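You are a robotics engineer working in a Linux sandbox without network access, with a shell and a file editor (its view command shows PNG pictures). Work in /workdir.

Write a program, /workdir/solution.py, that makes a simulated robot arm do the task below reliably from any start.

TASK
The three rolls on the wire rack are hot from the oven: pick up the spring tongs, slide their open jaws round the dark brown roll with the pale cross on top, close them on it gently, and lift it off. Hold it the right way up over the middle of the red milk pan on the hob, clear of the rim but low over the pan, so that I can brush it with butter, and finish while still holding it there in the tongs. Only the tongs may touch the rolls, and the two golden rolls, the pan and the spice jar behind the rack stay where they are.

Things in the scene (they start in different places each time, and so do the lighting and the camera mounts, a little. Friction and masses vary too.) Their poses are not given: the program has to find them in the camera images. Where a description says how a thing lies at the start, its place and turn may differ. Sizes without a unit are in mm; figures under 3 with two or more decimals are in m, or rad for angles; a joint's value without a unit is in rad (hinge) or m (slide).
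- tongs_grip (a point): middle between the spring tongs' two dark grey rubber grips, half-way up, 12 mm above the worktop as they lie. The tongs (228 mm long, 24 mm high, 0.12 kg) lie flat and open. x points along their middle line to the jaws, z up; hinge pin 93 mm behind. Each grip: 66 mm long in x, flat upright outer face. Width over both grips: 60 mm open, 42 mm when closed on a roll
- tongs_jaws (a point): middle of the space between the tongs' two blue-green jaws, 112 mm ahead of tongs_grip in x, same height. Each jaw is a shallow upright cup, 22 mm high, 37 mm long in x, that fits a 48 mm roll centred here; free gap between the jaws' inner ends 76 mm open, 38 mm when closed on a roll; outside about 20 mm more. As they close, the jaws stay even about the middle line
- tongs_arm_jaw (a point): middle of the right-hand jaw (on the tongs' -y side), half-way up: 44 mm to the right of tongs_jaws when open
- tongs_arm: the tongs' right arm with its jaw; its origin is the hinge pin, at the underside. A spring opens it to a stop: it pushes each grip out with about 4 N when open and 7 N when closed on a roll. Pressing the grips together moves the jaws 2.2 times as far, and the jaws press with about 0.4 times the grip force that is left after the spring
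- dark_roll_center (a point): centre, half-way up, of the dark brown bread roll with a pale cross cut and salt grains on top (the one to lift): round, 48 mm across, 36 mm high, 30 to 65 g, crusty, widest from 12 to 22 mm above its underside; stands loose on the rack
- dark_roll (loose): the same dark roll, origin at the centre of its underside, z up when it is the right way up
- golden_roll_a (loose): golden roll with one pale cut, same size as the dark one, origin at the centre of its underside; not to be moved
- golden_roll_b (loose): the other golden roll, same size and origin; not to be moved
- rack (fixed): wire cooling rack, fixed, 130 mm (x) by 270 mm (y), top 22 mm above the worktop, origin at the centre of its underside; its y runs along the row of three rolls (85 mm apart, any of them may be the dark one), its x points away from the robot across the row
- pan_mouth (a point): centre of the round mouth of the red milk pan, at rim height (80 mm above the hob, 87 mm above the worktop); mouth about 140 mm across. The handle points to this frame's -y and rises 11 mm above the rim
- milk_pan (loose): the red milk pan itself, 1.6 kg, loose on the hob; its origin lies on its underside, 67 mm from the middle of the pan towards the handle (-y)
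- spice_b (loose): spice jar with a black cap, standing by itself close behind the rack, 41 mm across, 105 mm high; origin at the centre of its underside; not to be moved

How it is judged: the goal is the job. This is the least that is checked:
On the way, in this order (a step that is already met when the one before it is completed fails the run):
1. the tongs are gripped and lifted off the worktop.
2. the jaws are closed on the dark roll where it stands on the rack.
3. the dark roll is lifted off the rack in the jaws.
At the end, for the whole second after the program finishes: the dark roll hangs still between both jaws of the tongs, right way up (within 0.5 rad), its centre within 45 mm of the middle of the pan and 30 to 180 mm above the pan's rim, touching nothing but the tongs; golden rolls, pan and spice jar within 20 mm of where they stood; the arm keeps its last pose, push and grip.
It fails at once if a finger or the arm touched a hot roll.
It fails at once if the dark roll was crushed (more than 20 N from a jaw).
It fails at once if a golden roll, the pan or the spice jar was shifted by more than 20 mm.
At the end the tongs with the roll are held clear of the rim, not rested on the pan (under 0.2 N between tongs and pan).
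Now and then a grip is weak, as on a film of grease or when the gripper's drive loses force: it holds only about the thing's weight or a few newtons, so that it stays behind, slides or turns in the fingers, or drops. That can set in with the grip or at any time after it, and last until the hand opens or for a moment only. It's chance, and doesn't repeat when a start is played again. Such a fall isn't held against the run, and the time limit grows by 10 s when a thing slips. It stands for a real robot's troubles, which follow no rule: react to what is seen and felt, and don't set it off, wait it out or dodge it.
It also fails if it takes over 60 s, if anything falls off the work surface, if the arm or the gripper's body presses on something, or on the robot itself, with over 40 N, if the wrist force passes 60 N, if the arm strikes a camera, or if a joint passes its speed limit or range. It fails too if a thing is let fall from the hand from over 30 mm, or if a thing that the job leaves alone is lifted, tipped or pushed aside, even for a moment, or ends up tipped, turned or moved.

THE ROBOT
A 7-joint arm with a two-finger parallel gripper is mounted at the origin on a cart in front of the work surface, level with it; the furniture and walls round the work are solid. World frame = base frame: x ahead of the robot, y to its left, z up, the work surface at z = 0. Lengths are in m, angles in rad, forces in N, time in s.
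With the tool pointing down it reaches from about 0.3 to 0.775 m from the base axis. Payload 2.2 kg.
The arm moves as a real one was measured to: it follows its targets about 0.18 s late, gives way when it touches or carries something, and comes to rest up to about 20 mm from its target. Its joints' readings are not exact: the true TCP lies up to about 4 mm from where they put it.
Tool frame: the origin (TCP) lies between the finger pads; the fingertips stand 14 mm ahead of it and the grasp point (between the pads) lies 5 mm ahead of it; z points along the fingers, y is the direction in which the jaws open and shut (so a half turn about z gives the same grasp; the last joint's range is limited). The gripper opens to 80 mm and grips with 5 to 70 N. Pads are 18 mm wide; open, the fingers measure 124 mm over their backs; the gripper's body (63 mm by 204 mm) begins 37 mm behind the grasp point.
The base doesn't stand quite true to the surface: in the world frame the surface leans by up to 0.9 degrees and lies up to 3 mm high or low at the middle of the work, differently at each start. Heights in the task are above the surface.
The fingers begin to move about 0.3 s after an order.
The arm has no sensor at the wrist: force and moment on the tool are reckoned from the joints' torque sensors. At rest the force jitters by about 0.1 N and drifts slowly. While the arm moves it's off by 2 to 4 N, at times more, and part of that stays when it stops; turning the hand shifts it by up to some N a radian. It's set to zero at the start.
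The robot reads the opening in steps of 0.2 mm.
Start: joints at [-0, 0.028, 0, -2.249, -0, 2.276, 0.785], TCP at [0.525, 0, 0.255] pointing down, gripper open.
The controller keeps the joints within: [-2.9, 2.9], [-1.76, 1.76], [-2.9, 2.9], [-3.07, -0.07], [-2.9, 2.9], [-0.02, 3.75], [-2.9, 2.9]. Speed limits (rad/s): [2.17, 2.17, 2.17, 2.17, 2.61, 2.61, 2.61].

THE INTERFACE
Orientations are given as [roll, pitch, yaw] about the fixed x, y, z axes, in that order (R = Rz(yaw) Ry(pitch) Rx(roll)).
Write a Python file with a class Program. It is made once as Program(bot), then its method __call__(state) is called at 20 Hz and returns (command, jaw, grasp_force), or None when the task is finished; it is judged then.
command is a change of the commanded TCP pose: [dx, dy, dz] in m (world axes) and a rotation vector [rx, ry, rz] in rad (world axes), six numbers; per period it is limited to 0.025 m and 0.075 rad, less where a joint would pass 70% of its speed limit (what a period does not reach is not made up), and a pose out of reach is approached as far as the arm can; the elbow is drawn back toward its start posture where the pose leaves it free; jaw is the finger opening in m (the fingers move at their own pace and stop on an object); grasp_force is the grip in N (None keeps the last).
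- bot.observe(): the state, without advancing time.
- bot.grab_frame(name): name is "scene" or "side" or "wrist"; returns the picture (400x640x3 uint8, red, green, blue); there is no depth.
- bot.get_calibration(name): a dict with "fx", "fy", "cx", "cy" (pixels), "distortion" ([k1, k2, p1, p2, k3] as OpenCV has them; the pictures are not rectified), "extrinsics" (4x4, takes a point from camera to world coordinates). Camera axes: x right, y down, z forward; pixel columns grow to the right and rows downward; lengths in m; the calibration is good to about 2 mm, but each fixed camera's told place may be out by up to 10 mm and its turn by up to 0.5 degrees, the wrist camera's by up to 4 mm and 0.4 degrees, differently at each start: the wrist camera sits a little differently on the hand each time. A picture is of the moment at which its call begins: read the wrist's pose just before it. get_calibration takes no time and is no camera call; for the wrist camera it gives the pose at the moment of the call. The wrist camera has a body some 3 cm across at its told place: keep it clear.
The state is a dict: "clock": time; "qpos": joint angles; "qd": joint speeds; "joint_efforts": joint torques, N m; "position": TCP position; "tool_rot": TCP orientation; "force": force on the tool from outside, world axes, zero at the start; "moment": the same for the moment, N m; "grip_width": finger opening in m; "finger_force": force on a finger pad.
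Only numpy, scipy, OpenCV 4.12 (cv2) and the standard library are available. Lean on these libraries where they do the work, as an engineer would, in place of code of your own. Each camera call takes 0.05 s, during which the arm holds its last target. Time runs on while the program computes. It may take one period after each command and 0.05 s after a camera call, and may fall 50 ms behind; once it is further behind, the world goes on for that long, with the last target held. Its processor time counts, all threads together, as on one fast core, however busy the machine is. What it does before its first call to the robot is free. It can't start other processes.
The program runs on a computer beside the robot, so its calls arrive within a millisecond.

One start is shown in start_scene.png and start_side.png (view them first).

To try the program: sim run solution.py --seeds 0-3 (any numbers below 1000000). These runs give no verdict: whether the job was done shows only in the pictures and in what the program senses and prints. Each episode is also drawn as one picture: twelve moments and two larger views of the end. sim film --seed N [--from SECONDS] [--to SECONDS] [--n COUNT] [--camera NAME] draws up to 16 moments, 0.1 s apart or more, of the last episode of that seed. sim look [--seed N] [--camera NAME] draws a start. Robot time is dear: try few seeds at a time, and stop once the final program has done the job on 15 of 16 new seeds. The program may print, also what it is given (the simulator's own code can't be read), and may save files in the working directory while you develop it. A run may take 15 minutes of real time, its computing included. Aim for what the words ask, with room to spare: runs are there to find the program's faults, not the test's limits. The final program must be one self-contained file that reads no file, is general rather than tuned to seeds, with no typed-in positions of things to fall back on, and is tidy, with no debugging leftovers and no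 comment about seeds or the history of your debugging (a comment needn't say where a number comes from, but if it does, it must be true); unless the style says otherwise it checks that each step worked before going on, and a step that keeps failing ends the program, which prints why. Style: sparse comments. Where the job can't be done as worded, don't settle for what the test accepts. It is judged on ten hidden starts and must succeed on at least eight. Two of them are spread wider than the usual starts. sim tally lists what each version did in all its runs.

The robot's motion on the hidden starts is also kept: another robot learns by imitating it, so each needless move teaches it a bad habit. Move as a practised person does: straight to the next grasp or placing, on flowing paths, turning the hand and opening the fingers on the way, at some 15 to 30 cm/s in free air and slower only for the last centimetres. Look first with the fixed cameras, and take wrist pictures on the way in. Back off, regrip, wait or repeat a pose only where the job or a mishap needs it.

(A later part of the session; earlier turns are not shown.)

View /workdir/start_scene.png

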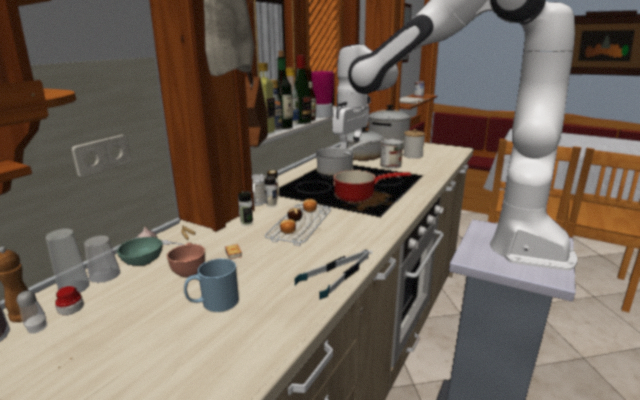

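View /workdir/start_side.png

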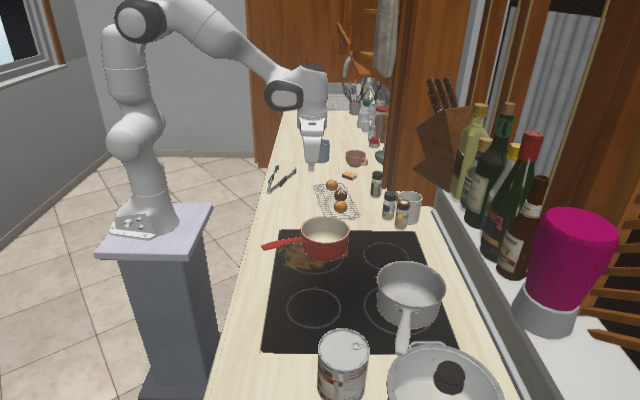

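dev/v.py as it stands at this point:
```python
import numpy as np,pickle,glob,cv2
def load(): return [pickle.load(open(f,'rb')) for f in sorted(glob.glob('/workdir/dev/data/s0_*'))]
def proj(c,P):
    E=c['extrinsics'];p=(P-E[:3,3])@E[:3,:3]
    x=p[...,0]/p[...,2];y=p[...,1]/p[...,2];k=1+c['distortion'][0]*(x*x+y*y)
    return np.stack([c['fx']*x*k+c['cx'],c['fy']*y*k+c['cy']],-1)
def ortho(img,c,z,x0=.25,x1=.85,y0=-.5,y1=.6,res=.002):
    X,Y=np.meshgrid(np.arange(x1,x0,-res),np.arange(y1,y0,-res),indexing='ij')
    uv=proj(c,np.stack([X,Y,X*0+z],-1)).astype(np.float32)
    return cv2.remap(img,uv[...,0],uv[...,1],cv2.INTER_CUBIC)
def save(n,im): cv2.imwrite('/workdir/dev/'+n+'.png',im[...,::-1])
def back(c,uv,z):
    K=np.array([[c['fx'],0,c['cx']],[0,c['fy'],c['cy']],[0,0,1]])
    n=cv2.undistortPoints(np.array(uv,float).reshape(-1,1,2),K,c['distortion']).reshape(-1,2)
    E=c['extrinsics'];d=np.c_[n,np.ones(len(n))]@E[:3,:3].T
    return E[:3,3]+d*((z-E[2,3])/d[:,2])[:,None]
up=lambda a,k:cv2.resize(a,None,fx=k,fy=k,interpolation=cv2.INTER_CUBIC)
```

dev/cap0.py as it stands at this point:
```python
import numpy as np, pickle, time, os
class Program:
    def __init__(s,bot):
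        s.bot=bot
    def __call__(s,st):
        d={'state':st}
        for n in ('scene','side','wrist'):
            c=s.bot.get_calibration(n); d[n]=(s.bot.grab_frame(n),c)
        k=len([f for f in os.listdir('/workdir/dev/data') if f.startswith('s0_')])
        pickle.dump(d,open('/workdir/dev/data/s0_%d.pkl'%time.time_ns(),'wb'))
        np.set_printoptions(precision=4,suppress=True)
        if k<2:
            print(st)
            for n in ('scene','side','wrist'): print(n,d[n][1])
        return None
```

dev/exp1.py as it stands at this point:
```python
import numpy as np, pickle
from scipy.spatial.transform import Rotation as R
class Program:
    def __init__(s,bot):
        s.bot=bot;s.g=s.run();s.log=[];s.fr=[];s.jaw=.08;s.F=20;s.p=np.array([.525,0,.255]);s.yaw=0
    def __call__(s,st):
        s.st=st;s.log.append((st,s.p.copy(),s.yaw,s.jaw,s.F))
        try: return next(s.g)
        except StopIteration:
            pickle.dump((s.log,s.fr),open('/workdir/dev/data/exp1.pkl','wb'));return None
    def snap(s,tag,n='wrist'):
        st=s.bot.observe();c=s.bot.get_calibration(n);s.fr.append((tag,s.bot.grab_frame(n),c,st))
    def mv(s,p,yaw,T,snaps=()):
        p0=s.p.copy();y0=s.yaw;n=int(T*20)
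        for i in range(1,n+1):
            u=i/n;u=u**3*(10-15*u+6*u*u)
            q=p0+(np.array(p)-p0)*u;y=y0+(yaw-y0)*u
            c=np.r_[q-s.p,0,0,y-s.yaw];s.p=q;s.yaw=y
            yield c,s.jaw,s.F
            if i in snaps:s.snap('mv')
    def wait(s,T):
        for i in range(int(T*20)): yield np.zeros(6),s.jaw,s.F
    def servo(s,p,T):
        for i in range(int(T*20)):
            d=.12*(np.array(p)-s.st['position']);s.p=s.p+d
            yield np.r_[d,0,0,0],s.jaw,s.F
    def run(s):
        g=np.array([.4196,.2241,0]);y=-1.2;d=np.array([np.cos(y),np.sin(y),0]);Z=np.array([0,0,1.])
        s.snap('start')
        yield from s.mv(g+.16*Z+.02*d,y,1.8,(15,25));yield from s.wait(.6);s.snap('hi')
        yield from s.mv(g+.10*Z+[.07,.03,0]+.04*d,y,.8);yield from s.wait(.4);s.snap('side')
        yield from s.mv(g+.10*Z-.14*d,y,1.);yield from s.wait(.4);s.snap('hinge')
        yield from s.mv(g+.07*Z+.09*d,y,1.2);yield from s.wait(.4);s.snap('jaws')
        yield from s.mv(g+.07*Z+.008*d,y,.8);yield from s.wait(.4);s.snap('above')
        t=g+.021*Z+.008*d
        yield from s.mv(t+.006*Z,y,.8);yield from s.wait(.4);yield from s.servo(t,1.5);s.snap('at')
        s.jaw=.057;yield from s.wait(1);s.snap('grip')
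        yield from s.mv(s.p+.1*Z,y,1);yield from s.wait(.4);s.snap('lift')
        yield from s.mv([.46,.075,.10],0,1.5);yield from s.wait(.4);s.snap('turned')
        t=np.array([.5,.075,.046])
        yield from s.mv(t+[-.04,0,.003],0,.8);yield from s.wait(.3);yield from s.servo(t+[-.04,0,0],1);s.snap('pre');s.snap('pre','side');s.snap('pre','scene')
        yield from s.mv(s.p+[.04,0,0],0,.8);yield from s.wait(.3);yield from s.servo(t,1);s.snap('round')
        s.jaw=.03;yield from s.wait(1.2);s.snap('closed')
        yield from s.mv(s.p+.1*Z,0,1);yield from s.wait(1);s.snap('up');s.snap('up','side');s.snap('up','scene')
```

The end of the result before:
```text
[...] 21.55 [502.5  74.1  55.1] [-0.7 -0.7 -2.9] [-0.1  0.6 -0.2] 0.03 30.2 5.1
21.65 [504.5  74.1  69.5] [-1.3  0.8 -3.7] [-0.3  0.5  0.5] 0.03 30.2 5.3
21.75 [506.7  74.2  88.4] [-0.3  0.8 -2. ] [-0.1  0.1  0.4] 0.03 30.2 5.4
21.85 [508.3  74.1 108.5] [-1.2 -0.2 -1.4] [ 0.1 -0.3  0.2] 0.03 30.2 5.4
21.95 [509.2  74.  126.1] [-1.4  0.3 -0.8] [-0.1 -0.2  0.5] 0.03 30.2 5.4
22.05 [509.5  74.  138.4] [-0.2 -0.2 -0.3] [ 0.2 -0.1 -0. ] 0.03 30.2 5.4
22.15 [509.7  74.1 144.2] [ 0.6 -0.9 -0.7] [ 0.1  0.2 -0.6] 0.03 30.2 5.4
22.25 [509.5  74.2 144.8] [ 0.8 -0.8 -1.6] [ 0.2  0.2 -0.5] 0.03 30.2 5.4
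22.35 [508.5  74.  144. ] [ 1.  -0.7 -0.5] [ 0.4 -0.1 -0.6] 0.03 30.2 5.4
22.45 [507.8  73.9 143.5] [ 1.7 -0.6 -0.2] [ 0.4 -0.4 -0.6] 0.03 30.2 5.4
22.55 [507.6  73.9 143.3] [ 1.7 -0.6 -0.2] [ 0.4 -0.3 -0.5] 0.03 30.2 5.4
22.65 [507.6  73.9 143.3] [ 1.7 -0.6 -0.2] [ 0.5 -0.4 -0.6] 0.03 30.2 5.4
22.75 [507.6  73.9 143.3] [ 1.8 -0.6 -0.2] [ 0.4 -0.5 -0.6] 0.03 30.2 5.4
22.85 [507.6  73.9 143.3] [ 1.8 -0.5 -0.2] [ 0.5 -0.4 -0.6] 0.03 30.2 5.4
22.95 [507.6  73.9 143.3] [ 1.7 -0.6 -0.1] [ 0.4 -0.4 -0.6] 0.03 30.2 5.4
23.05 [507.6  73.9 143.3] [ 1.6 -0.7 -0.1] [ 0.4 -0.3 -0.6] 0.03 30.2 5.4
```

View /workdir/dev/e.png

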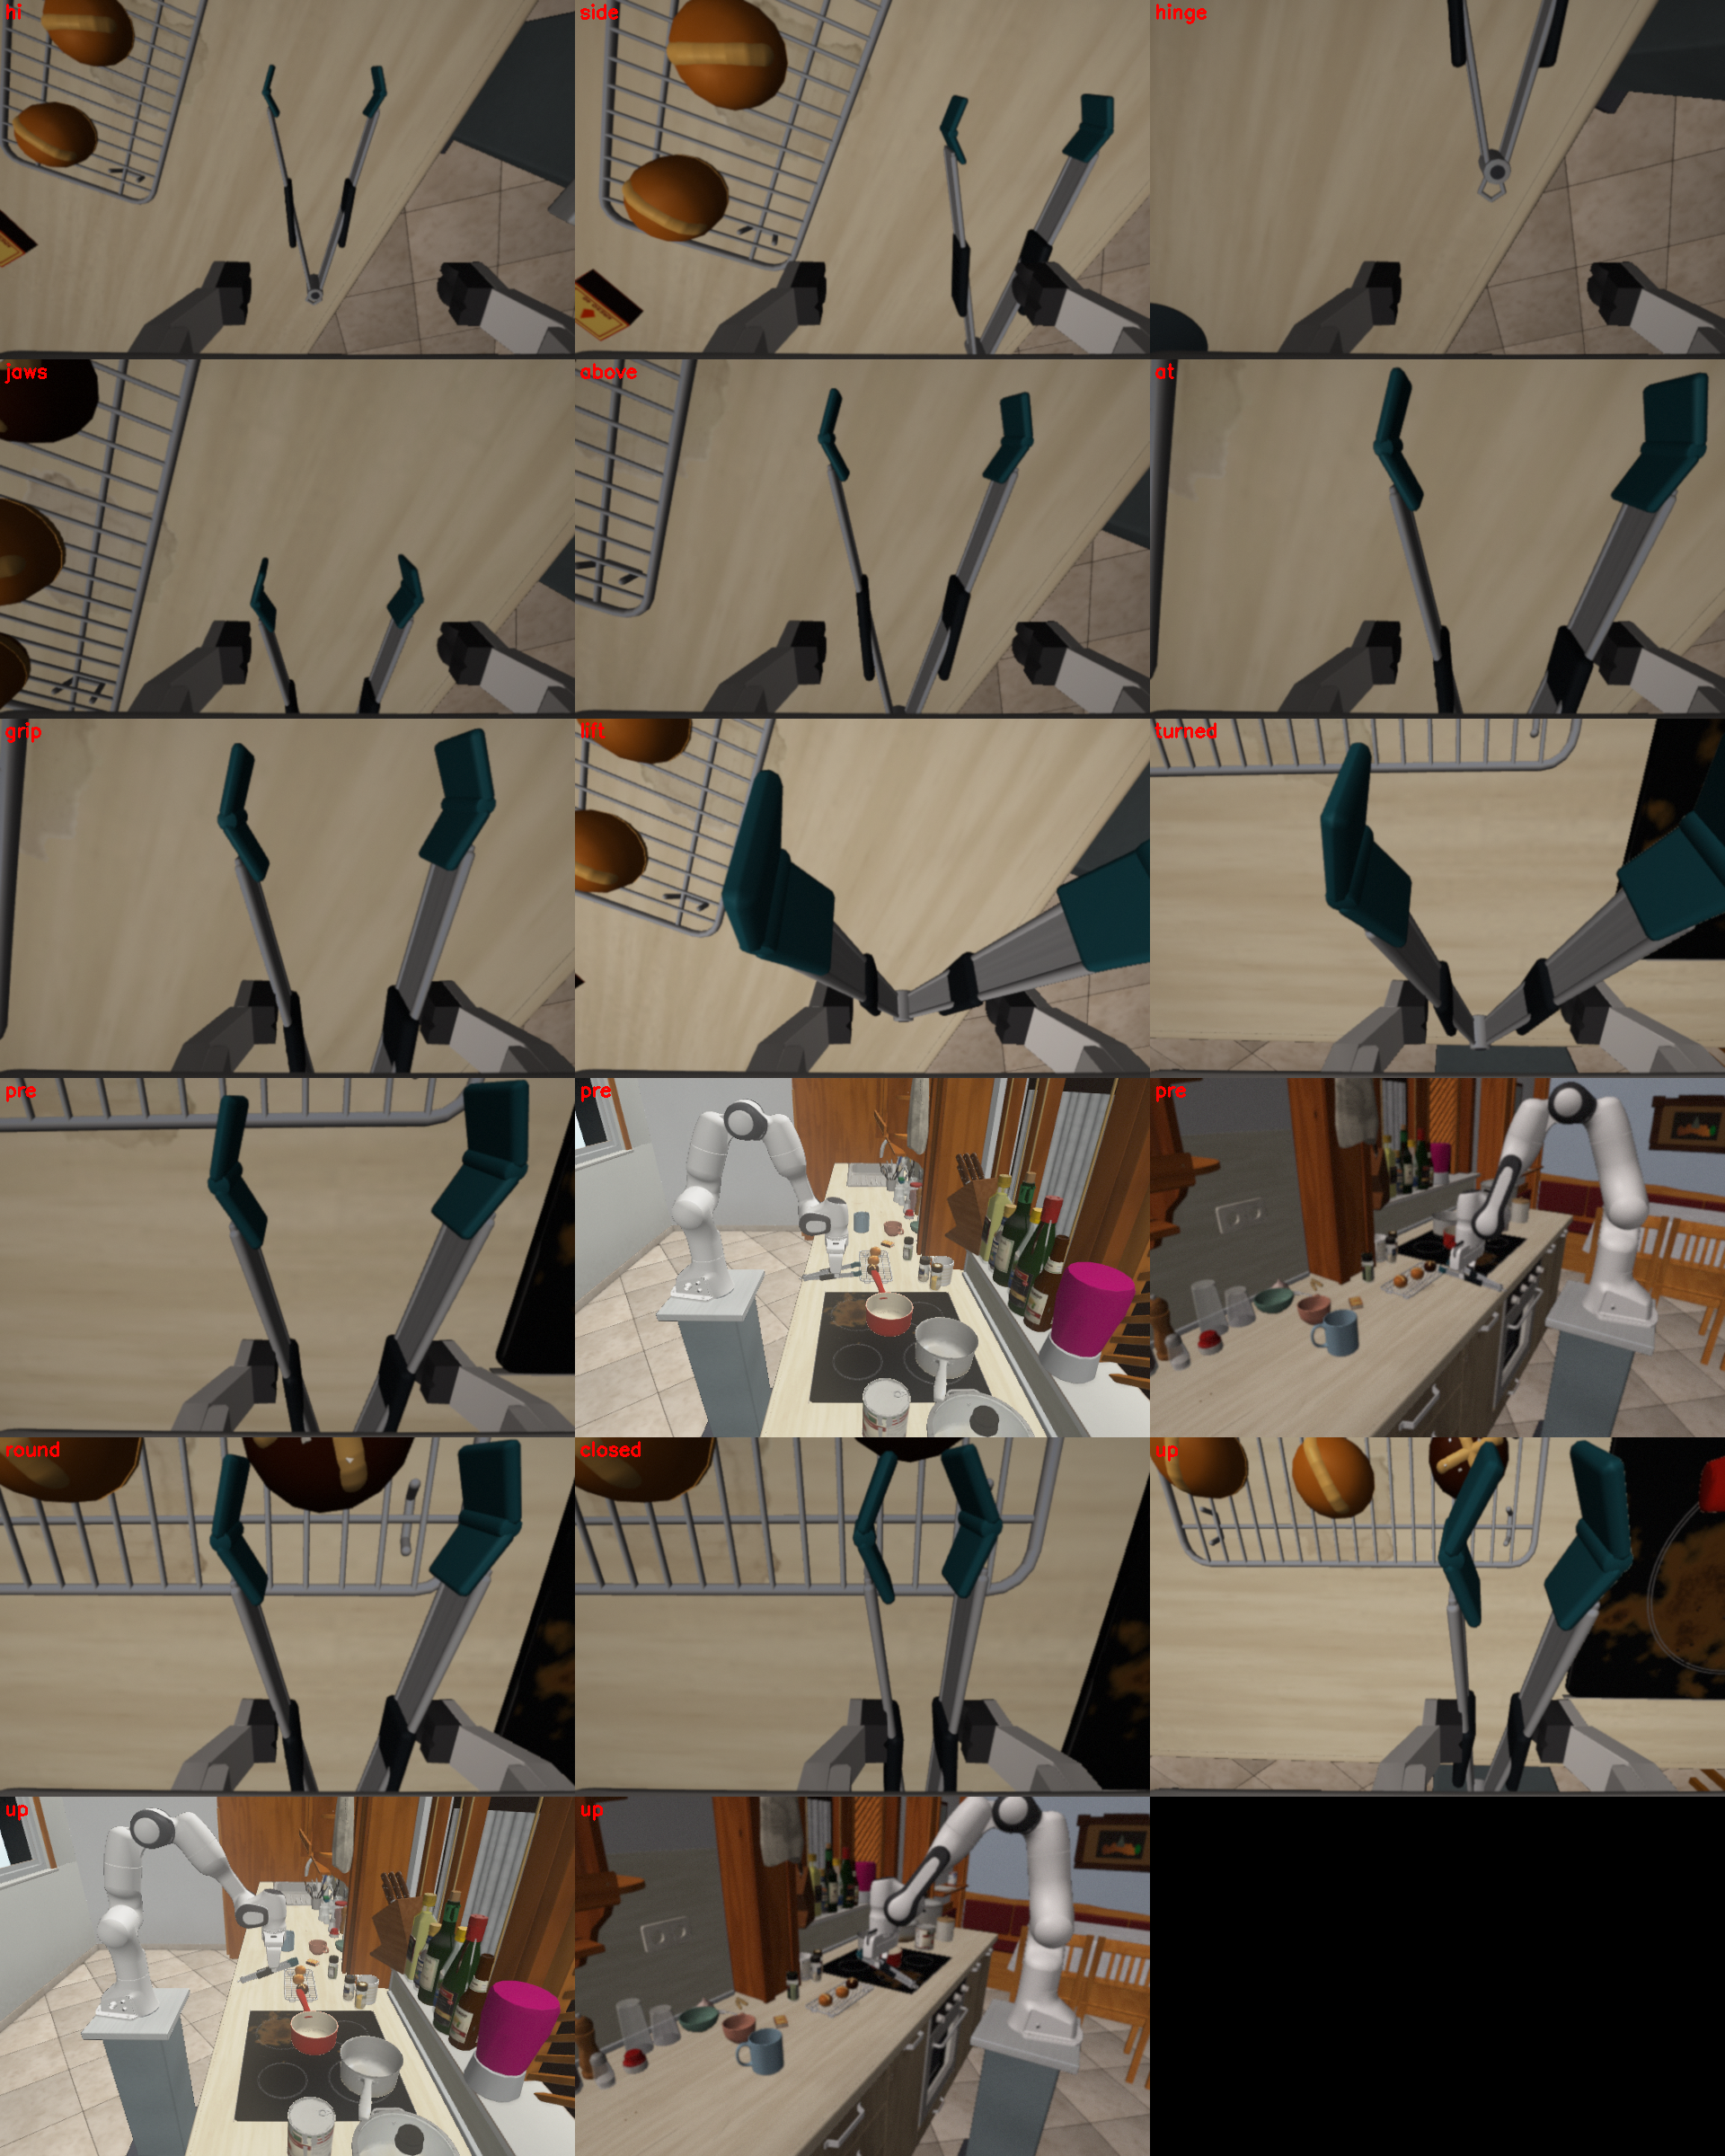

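```bash
cd /workdir/dev; python3 -c "
from v import *
L,F=pickle.load(open('data/exp1.pkl','rb'))
print([(i,f[0]) for i,f in enumerate(F)])
def o(f,z):
  g=np.array([.4196,.2241]);y=-1.2;d=np.array([np.cos(y),np.sin(y)]);n=np.array([-d[1],d[0]])
  V,U=np.meshgrid(np.arange(.06,-.06,-.0003),np.arange(-.13,.14,.0003),indexing='ij')
  P=g+U[...,None]*d+V[...,None]*n
  uv=proj(f[2],np.dstack([P,U*0+z])).astype(np.float32)
  im=cv2.remap(f[1],uv[...,0],uv[...,1],cv2.INTER_CUBIC);im=cv2.convertScaleAbs(im,alpha=1.6)
  for u in range(-120,140,20):
    cv2.line(im,(int((u+130)/.3),0),(int((u+130)/.3),400),(255,255,0),1);cv2.putText(im,str(u),(int((u+130)/.3),12),0,.4,(255,0,0))
  for u in range(-40,60,20):cv2.line(im,(0,int((60-u)/.3)),(900,int((60-u)/.3)),(255,255,0),1)
  return im
save('z',np.vstack([np.hstack([o(F[i],.022) for i in p]) for p in ((0,3),(5,7),(8,9))]))
"
```

View /workdir/dev/z.png

```text
[(0, 'start'), (1, 'mv'), (2, 'mv'), (3, 'hi'), (4, 'side'), (5, 'hinge'), (6, 'jaws'), (7, 'above'), (8, 'at'), (9, 'grip'), (10, 'lift'), (11, 'turned'), (12, 'pre'), (13, 'pre'), (14, 'pre'), (15, 'round'), (16, 'closed'), (17, 'up'), (18, 'up'), (19, 'up')]
```

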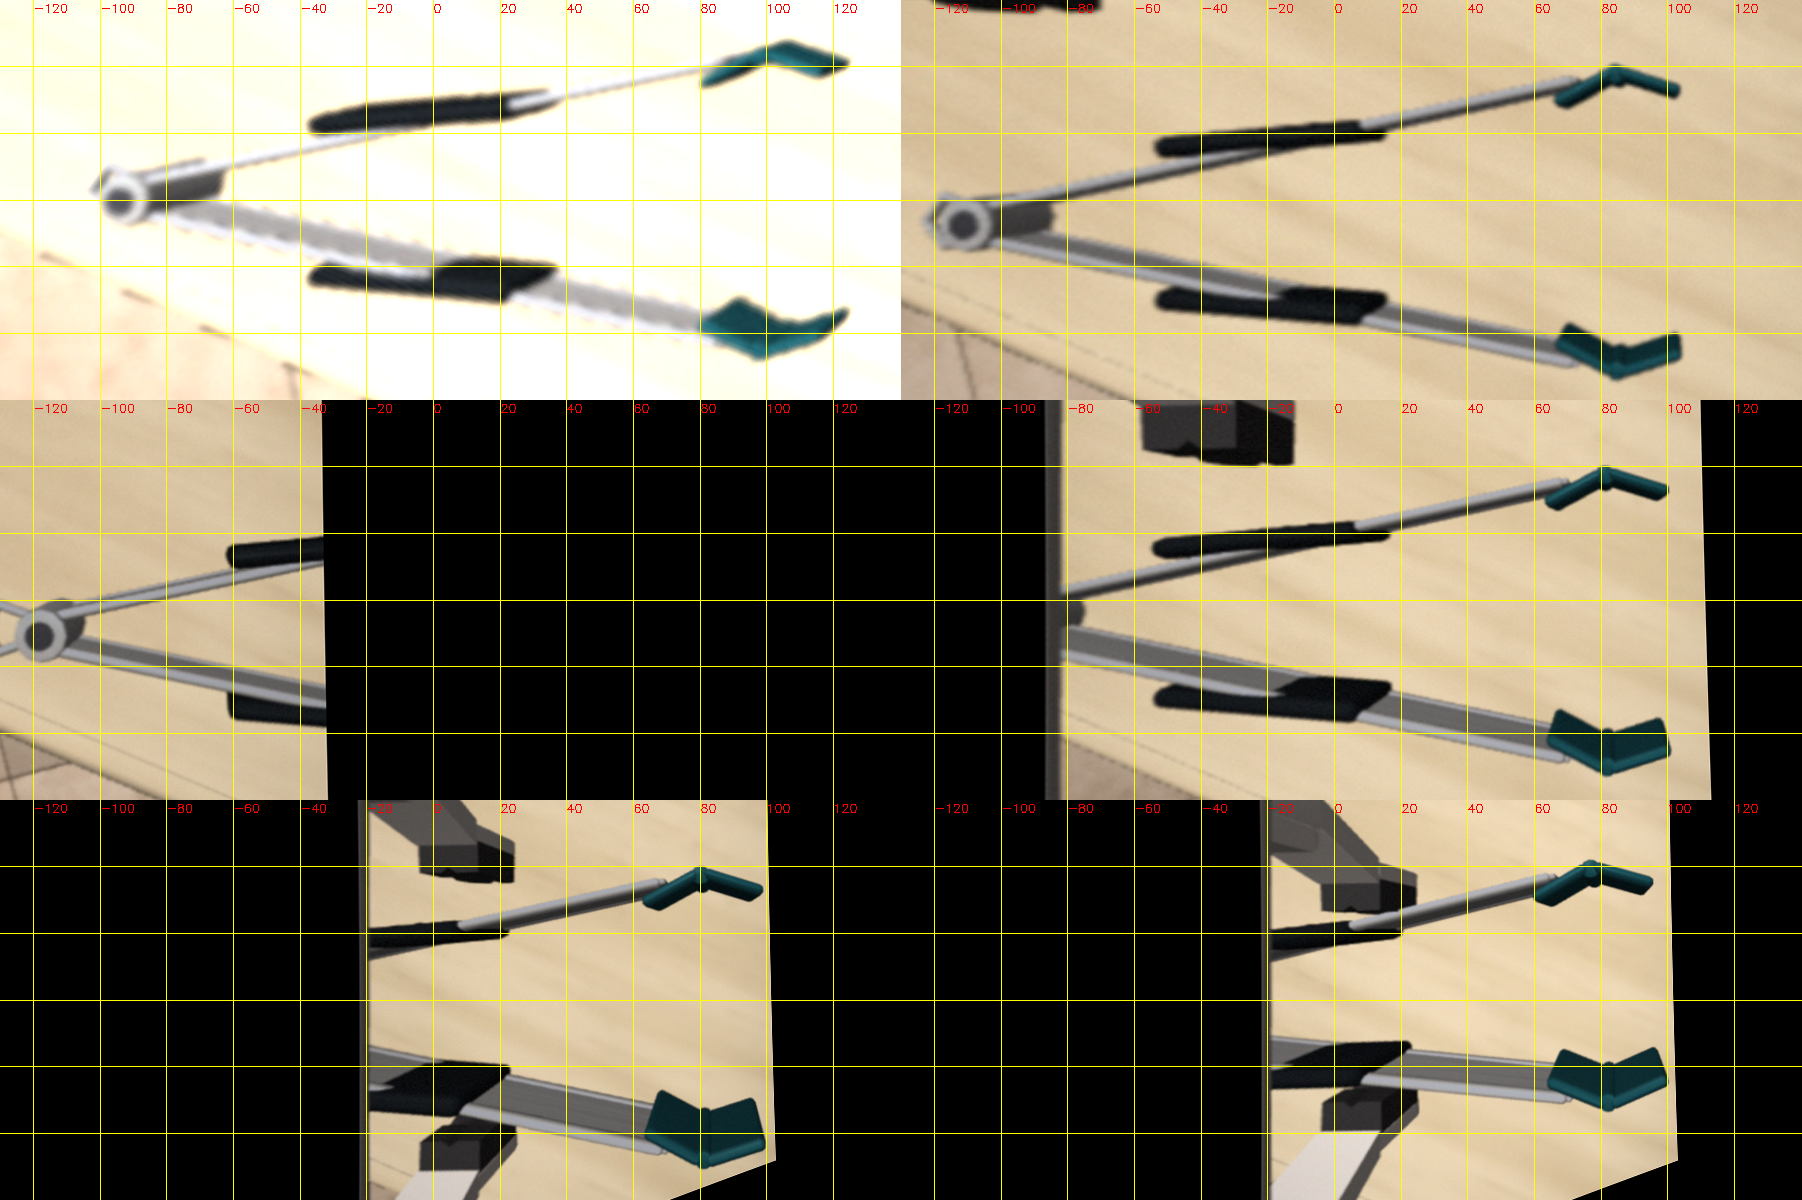

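```bash
cd /workdir; sim run dev/cap0.py --seeds 100-123 | grep -c ran; cd dev; cat > vis.py <<'E'
import cv2
import numpy as np
from scipy.spatial.transform import Rotation

UP = np.array([0.0, 0.0, 1.0])


def rot(vec):
    return cv2.Rodrigues(np.asarray(vec, float))[0]


def heading(yaw):
    return np.array([np.cos(yaw), np.sin(yaw), 0.0])


def ring(radius, z, n=20):
    a = np.arange(n) * 2 * np.pi / n
    return np.c_[radius * np.cos(a), radius * np.sin(a), np.full(n, z)]


def plate(a, b, thick, height):
    a, b = np.array(a), np.array(b)
    n = (b - a)[::-1] * [-1, 1] * thick / 2 / np.linalg.norm(b - a)
    return np.array([[*(p + s * n), z * height / 2] for p in (a, b) for s in (-1, 1) for z in (-1, 1)])


class View:
    def __init__(self, image, cal, state=None, mount=np.zeros(3)):
        self.image = image
        self.f, self.c = np.array([cal["fx"], cal["fy"]]), np.array([cal["cx"], cal["cy"]])
        self.k1 = cal["distortion"][0]
        self.R, self.eye = cal["extrinsics"][:3, :3], cal["extrinsics"][:3, 3].copy()
        self.hidden = np.zeros(image.shape[:2], np.uint8)
        if state is not None:
            self.tcp, self.width = state["position"], state["grip_width"]
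            self.tool = Rotation.from_euler("xyz", state["tool_rot"]).as_matrix()
            self.eye += self.tool @ mount

    def project(self, points):
        p = (points - self.eye) @ self.R
        xy = p[..., :2] / np.maximum(p[..., 2:], 0.01)
        r2 = np.minimum((xy * xy).sum(-1, keepdims=True), 3.0)
        return xy * (1 + self.k1 * r2) * self.f + self.c


def sample(channel, uv):
    uv = uv.astype(np.float32)
    return cv2.remap(channel, uv, None, cv2.INTER_LINEAR, borderMode=cv2.BORDER_REPLICATE)


def outline(view, parts, step=5.0):
    """Samples on the visible silhouette of convex parts: vertex pairs, blend, pixel, outward normal."""
    uv = view.project(np.vstack(parts))
    cover = view.hidden.copy()
    first, ends = 0, []
    for part in parts:
        hull = first + cv2.convexHull(uv[first:first + len(part)].astype(np.float32), returnPoints=False)[:, 0]
        cv2.fillConvexPoly(cover, np.round(uv[hull] * 8).astype(np.int32), 1, shift=3)
        ends.append(np.c_[hull, np.roll(hull, -1)])
        first += len(part)
    ends = np.vstack(ends)
    along = uv[ends[:, 1]] - uv[ends[:, 0]]
    length = np.linalg.norm(along, axis=1) + 1e-9
    count = np.clip(np.round(length / step), 1, 60).astype(int)
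    edge = np.repeat(np.arange(len(ends)), count)
    t = ((np.arange(len(edge)) - (np.cumsum(count) - count)[edge] + 0.5) / count[edge])[:, None]
    px = uv[ends[edge, 0]] + t * along[edge]
    normal = along[edge, ::-1] * [1, -1] / length[edge, None]
    h, w = cover.shape
    out = np.round(px + 2.5 * normal).astype(int)
    ok = (out > 3).all(1) & (out < [w - 4, h - 4]).all(1) & (length[edge] > 1.5)
    ok[ok] = cover[out[ok, 1], out[ok, 0]] == 0
    return ends[edge[ok]], t[ok], px[ok], normal[ok]


def fit(view, channel, model, p, prior, sigma, reaches):
    """Moves a model's silhouette onto edges where `channel` rises outward."""
    p, sigma = np.array(p, float), np.asarray(sigma, float)
    for reach in reaches:
        parts = model(p)
        ends, t, px, normal = outline(view, parts)
        if len(px) < 8:
            return p, 0.0
        s = np.arange(-reach - 1, reach + 1.1, 0.5)
        line = sample(channel, px[:, None] + s[:, None] * normal[:, None])
        rise = line[:, 4:] - line[:, :-4]
        s = s[2:-2]
        best = np.argmax(rise * np.exp(-0.5 * (s / reach) ** 2), 1)
        near = np.maximum(rise - 0.5 * rise[np.arange(len(px)), best, None], 0) * (abs(s - s[best, None]) < 2.6)
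        miss = (near * s).sum(1) / (near.sum(1) + 1e-9)
        found = rise[np.arange(len(px)), best] > 6
        base = view.project(np.vstack(parts))
        J = np.empty((len(px), len(p)))
        for i in range(len(p)):
            d = (view.project(np.vstack(model(p + 1e-4 * np.eye(len(p))[i]))) - base) / 1e-4
            J[:, i] = ((d[ends[:, 0]] * (1 - t) + d[ends[:, 1]] * t) * normal).sum(1)
        step = np.zeros(len(p))
        for scale in (0.6 * reach, 0.3 * reach, 0.25 * reach):
            w = found / (1 + ((miss - J @ step) / max(scale, 0.7)) ** 2) ** 2 / 6.0
            step = np.linalg.solve(J.T * w @ J + np.diag(sigma ** -2), J.T @ (w * miss) + (prior - p) / sigma ** 2)
        p += step
    return p, np.mean(found & (abs(miss - J @ step) < 1.5))
E
cat >> v.py <<'E'
def overlay(view,parts,k=2,gain=1.4):
    from vis import outline
    im=up(cv2.convertScaleAbs(view.image,alpha=gain),k)
    e,t,px,n=outline(view,parts,3)
    for p in px: cv2.circle(im,tuple(np.round(((p+.5)*k-.5)*8).astype(int)),6,(255,0,255),-1,cv2.LINE_AA,3)
    return im
def grid(ims,n):
    ims=list(ims)
    while len(ims)%n:ims.append(ims[0]*0)
    return np.vstack([np.hstack(ims[i:i+n]) for i in range(0,len(ims),n)])
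E
python3 -c "
from v import *
from vis import *
np.set_printoptions(precision=2,suppress=True,linewidth=200)
D=load()
ims=[]
for i in (0,5):
  d=D[i];v=View(*d['wrist'],d['state'])
  for u0 in (190,470):
    im=up(cv2.convertScaleAbs(d['wrist'][0][275:385,u0:u0+120],alpha=1.6),7)
    for u in range(0,120,10):cv2.putText(im,str(u+u0),(u*7,12),0,.4,(255,0,0));cv2.line(im,(u*7+3,14),(u*7+3,24),(255,0,0))
    for u in range(5,110,10):cv2.putText(im,'-'+str(u+275),(0,u*7+7),0,.4,(255,0,0))
    ims.append(im)
save('f',grid(ims,2))
for y in (-1,1):
  print(v.project(v.tcp+np.array([[9,40*y,14],[9,48*y,14],[9,40*y,-4],[9,52*y,-4],[-9,40*y,-4]])*1e-3@v.tool.T))
L,F=pickle.load(open('data/exp1.pkl','rb'))
for f in F[:9:2]:
  v=View(*f[1:]);print(v.tool.T@(v.eye-v.tcp)*1e3,(v.tool.T@v.R)[0]*1e3)
"
```

View /workdir/dev/f.png

```text
24
[[270.76 281.02]
 [248.8  280.98]
 [260.45 316.17]
 [221.54 316.07]
 [264.68 360.07]]
[[490.06 280.91]
 [511.81 280.85]
 [519.5  315.84]
 [557.87 315.64]
 [507.29 359.62]]
[ 74.79 -19.47 -78.25] [   0.95 -939.69 -342.04]
[ 74.79 -19.47 -78.25] [   0.95 -939.68 -342.04]
[ 74.79 -19.47 -78.25] [   0.95 -939.68 -342.04]
[ 74.79 -19.47 -78.25] [   0.95 -939.68 -342.04]
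[ 74.79 -19.47 -78.25] [   0.95 -939.68 -342.04]
```

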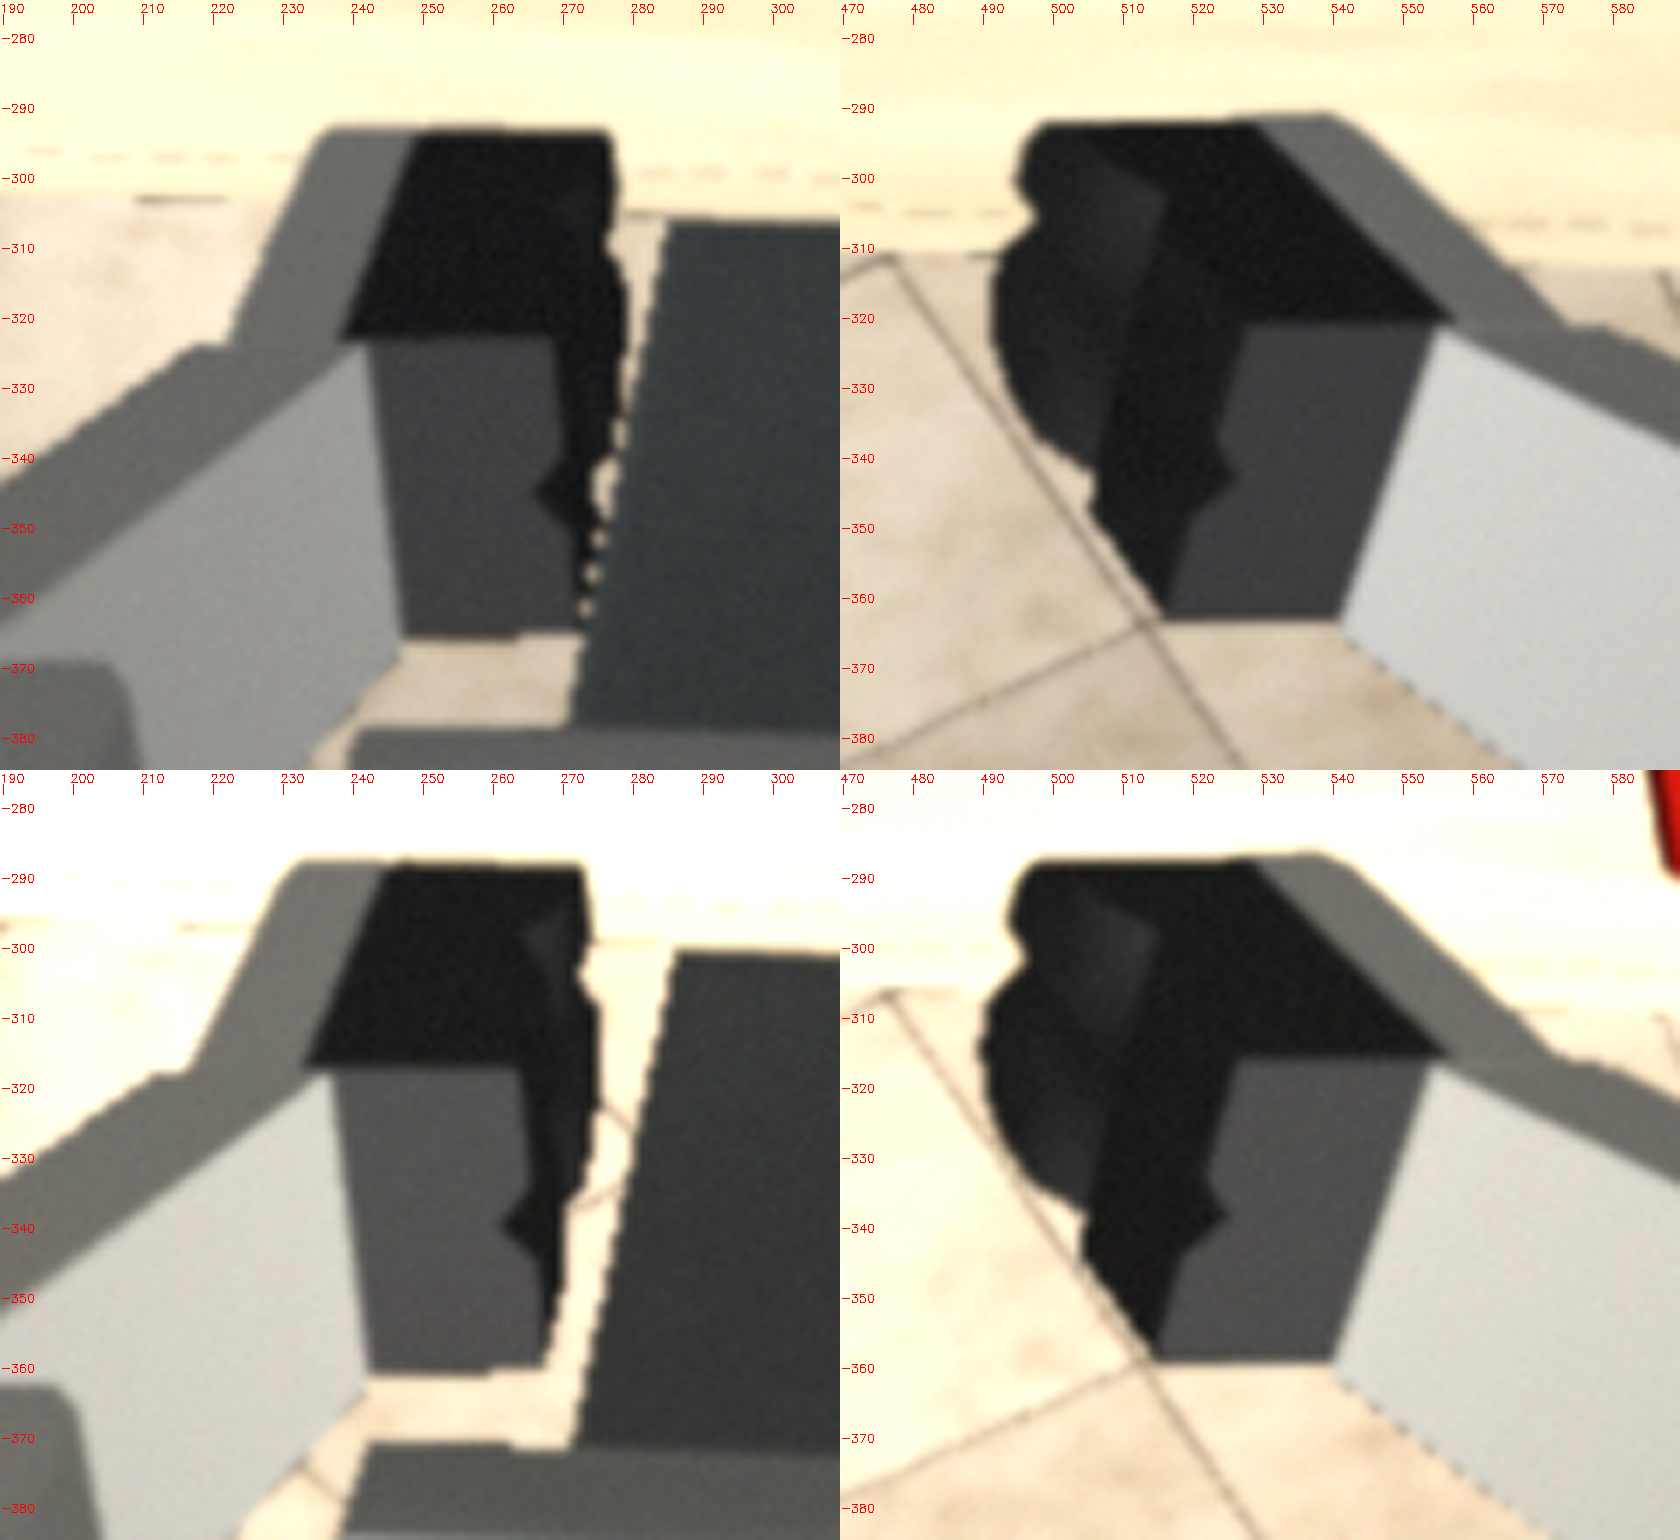

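```bash
cd /workdir/dev; cat > shape.py <<'E'
from v import *
from vis import *
from scipy.optimize import least_squares
np.set_printoptions(precision=2,suppress=True,linewidth=200)
def edges(view,channel,parts,reach):
    ends,t,px,normal=outline(view,parts,3)
    s=np.arange(-reach-1,reach+1.1,.5)
    line=sample(channel,px[:,None]+s[:,None]*normal[:,None]);rise=line[:,4:]-line[:,:-4];s=s[2:-2]
    best=np.argmax(rise*np.exp(-.5*(s/reach)**2),1);pk=rise[np.arange(len(px)),best]
    near=np.maximum(rise-.5*pk[:,None],0)*(abs(s-s[best,None])<2.6)
    miss=(near*s).sum(1)/(near.sum(1)+1e-9);k=pk>6
    return ends[k],t[k],(px+miss[:,None]*normal)[k],normal[k]
def joint(views,chans,model,x0,prior,reaches):
    x=x0.copy()
    for r in reaches:
        M=[edges(v,c,model(x,i),r) for i,(v,c) in enumerate(zip(views,chans))]
        def res(x):
            o=[]
            for i,(v,(e,t,q,n)) in enumerate(zip(views,M)):
                uv=v.project(np.vstack(model(x,i)));d=((uv[e[:,0]]*(1-t)+uv[e[:,1]]*t-q)*n).sum(1)
                s=max(.7,r*.3);o.append(np.sign(d)*s*np.sqrt(np.log1p((d/s)**2)))
            return np.concatenate(o+[prior(x)])
        x=least_squares(res,x,max_nfev=8).x;print(r,np.median(abs(res(x))))
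    return x
gray=lambda v:v.image.astype(np.float32).mean(2)
warm=lambda v:v.image.astype(np.float32)@np.float32([1.3,.2,-1.2])
E
cat > sf.py <<'E'
from shape import *
D=load();V=[View(*d['wrist'],d['state']) for d in D]
for v in V:
  v.hidden[321:,:255]=1;v.hidden[319:,530:]=1;v.hidden[345:]=1
def tips(v,s,m):
  P=np.array([[s[0],s[1],14],[-s[0],s[1],14],[s[0],s[2],14],[-s[0],s[2],14],[s[3],s[4],-4],[-s[3],s[4],-4],[s[3],s[5],-4],[-s[3],s[5],-4],[s[6],s[7],5],[-s[6],s[7],5]])*1e-3
  return [v.tcp+((P+[0,v.width/2,0])*[1,k,1]-m*1e-3)@v.tool.T for k in(-1,1)]
s0=np.array([6,0,14,9,1.5,18,3,-1.])
x0=np.r_[s0,np.zeros(3*len(V))]
model=lambda x,i:tips(V[i],x[:8],x[8+3*i:11+3*i])
x=joint(V,[gray(v) for v in V],model,x0,lambda x:np.r_[(x[:8]-s0)/2,x[8:]/3,x[8:].reshape(-1,3).mean(0)*50],(16,10,5,3,2))
print(x[:8]);m=x[8:].reshape(-1,3);print(m.T,m.std(0),np.linalg.norm(m,axis=1).max());np.save('m.npy',m)
save('f',grid([overlay(V[i],model(x,i))[530:760,380:1180] for i in range(16)],2))
E
time python3 sf.py
```

View /workdir/dev/f.png

```text
16 0.8461232430401786
10 0.6395697969560415
5 0.6543906526732173
3 0.6328987507720725
2 0.5174209110829081
[ 6.78  0.71 14.13 12.19  2.57 11.89  2.45 -2.99]
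[[ 1.64  1.2   2.75 -3.01 -1.08 -0.74 -0.5  -0.48 -0.29  0.74  2.13 -1.8   2.55 -0.22  1.52 -1.21  1.03 -1.59  2.29  1.21 -1.43 -0.63  1.63 -0.21  2.64 -1.35  1.9   0.83 -1.21 -3.84  1.15 -1.52
  -3.11 -1.29 -0.65  3.44 -0.61 -3.02  1.17  0.13]
 [-1.49  2.51 -0.44 -0.98 -0.25 -0.33 -1.34  0.98 -1.61  1.47  2.27  0.13 -0.78 -1.85 -1.06  3.4  -0.32  0.62  0.48 -1.67 -3.4  -0.59  1.14 -1.17  0.48 -3.31 -0.05 -0.8  -2.18 -0.13 -0.1   0.07
   2.2   0.14  1.44 -0.74  1.9  -2.38 -0.61  0.4 ]
 [ 1.41  0.7  -0.18 -1.73 -2.97  1.75  3.01  1.12  1.2   0.77 -1.67  2.5  -0.48  1.99  0.77  2.37  1.65 -3.64  0.47  0.14  0.9   1.26  1.12 -1.38 -1.81  0.45  2.17  0.64  1.13  0.01 -1.9  -4.05
  -1.58 -4.06 -1.71  1.86 -1.21  1.51 -2.26  1.66]] [1.76 1.5  1.86] 4.320993999977229

real	0m32.939s
user	1m0.482s
sys	0m0.685s
```

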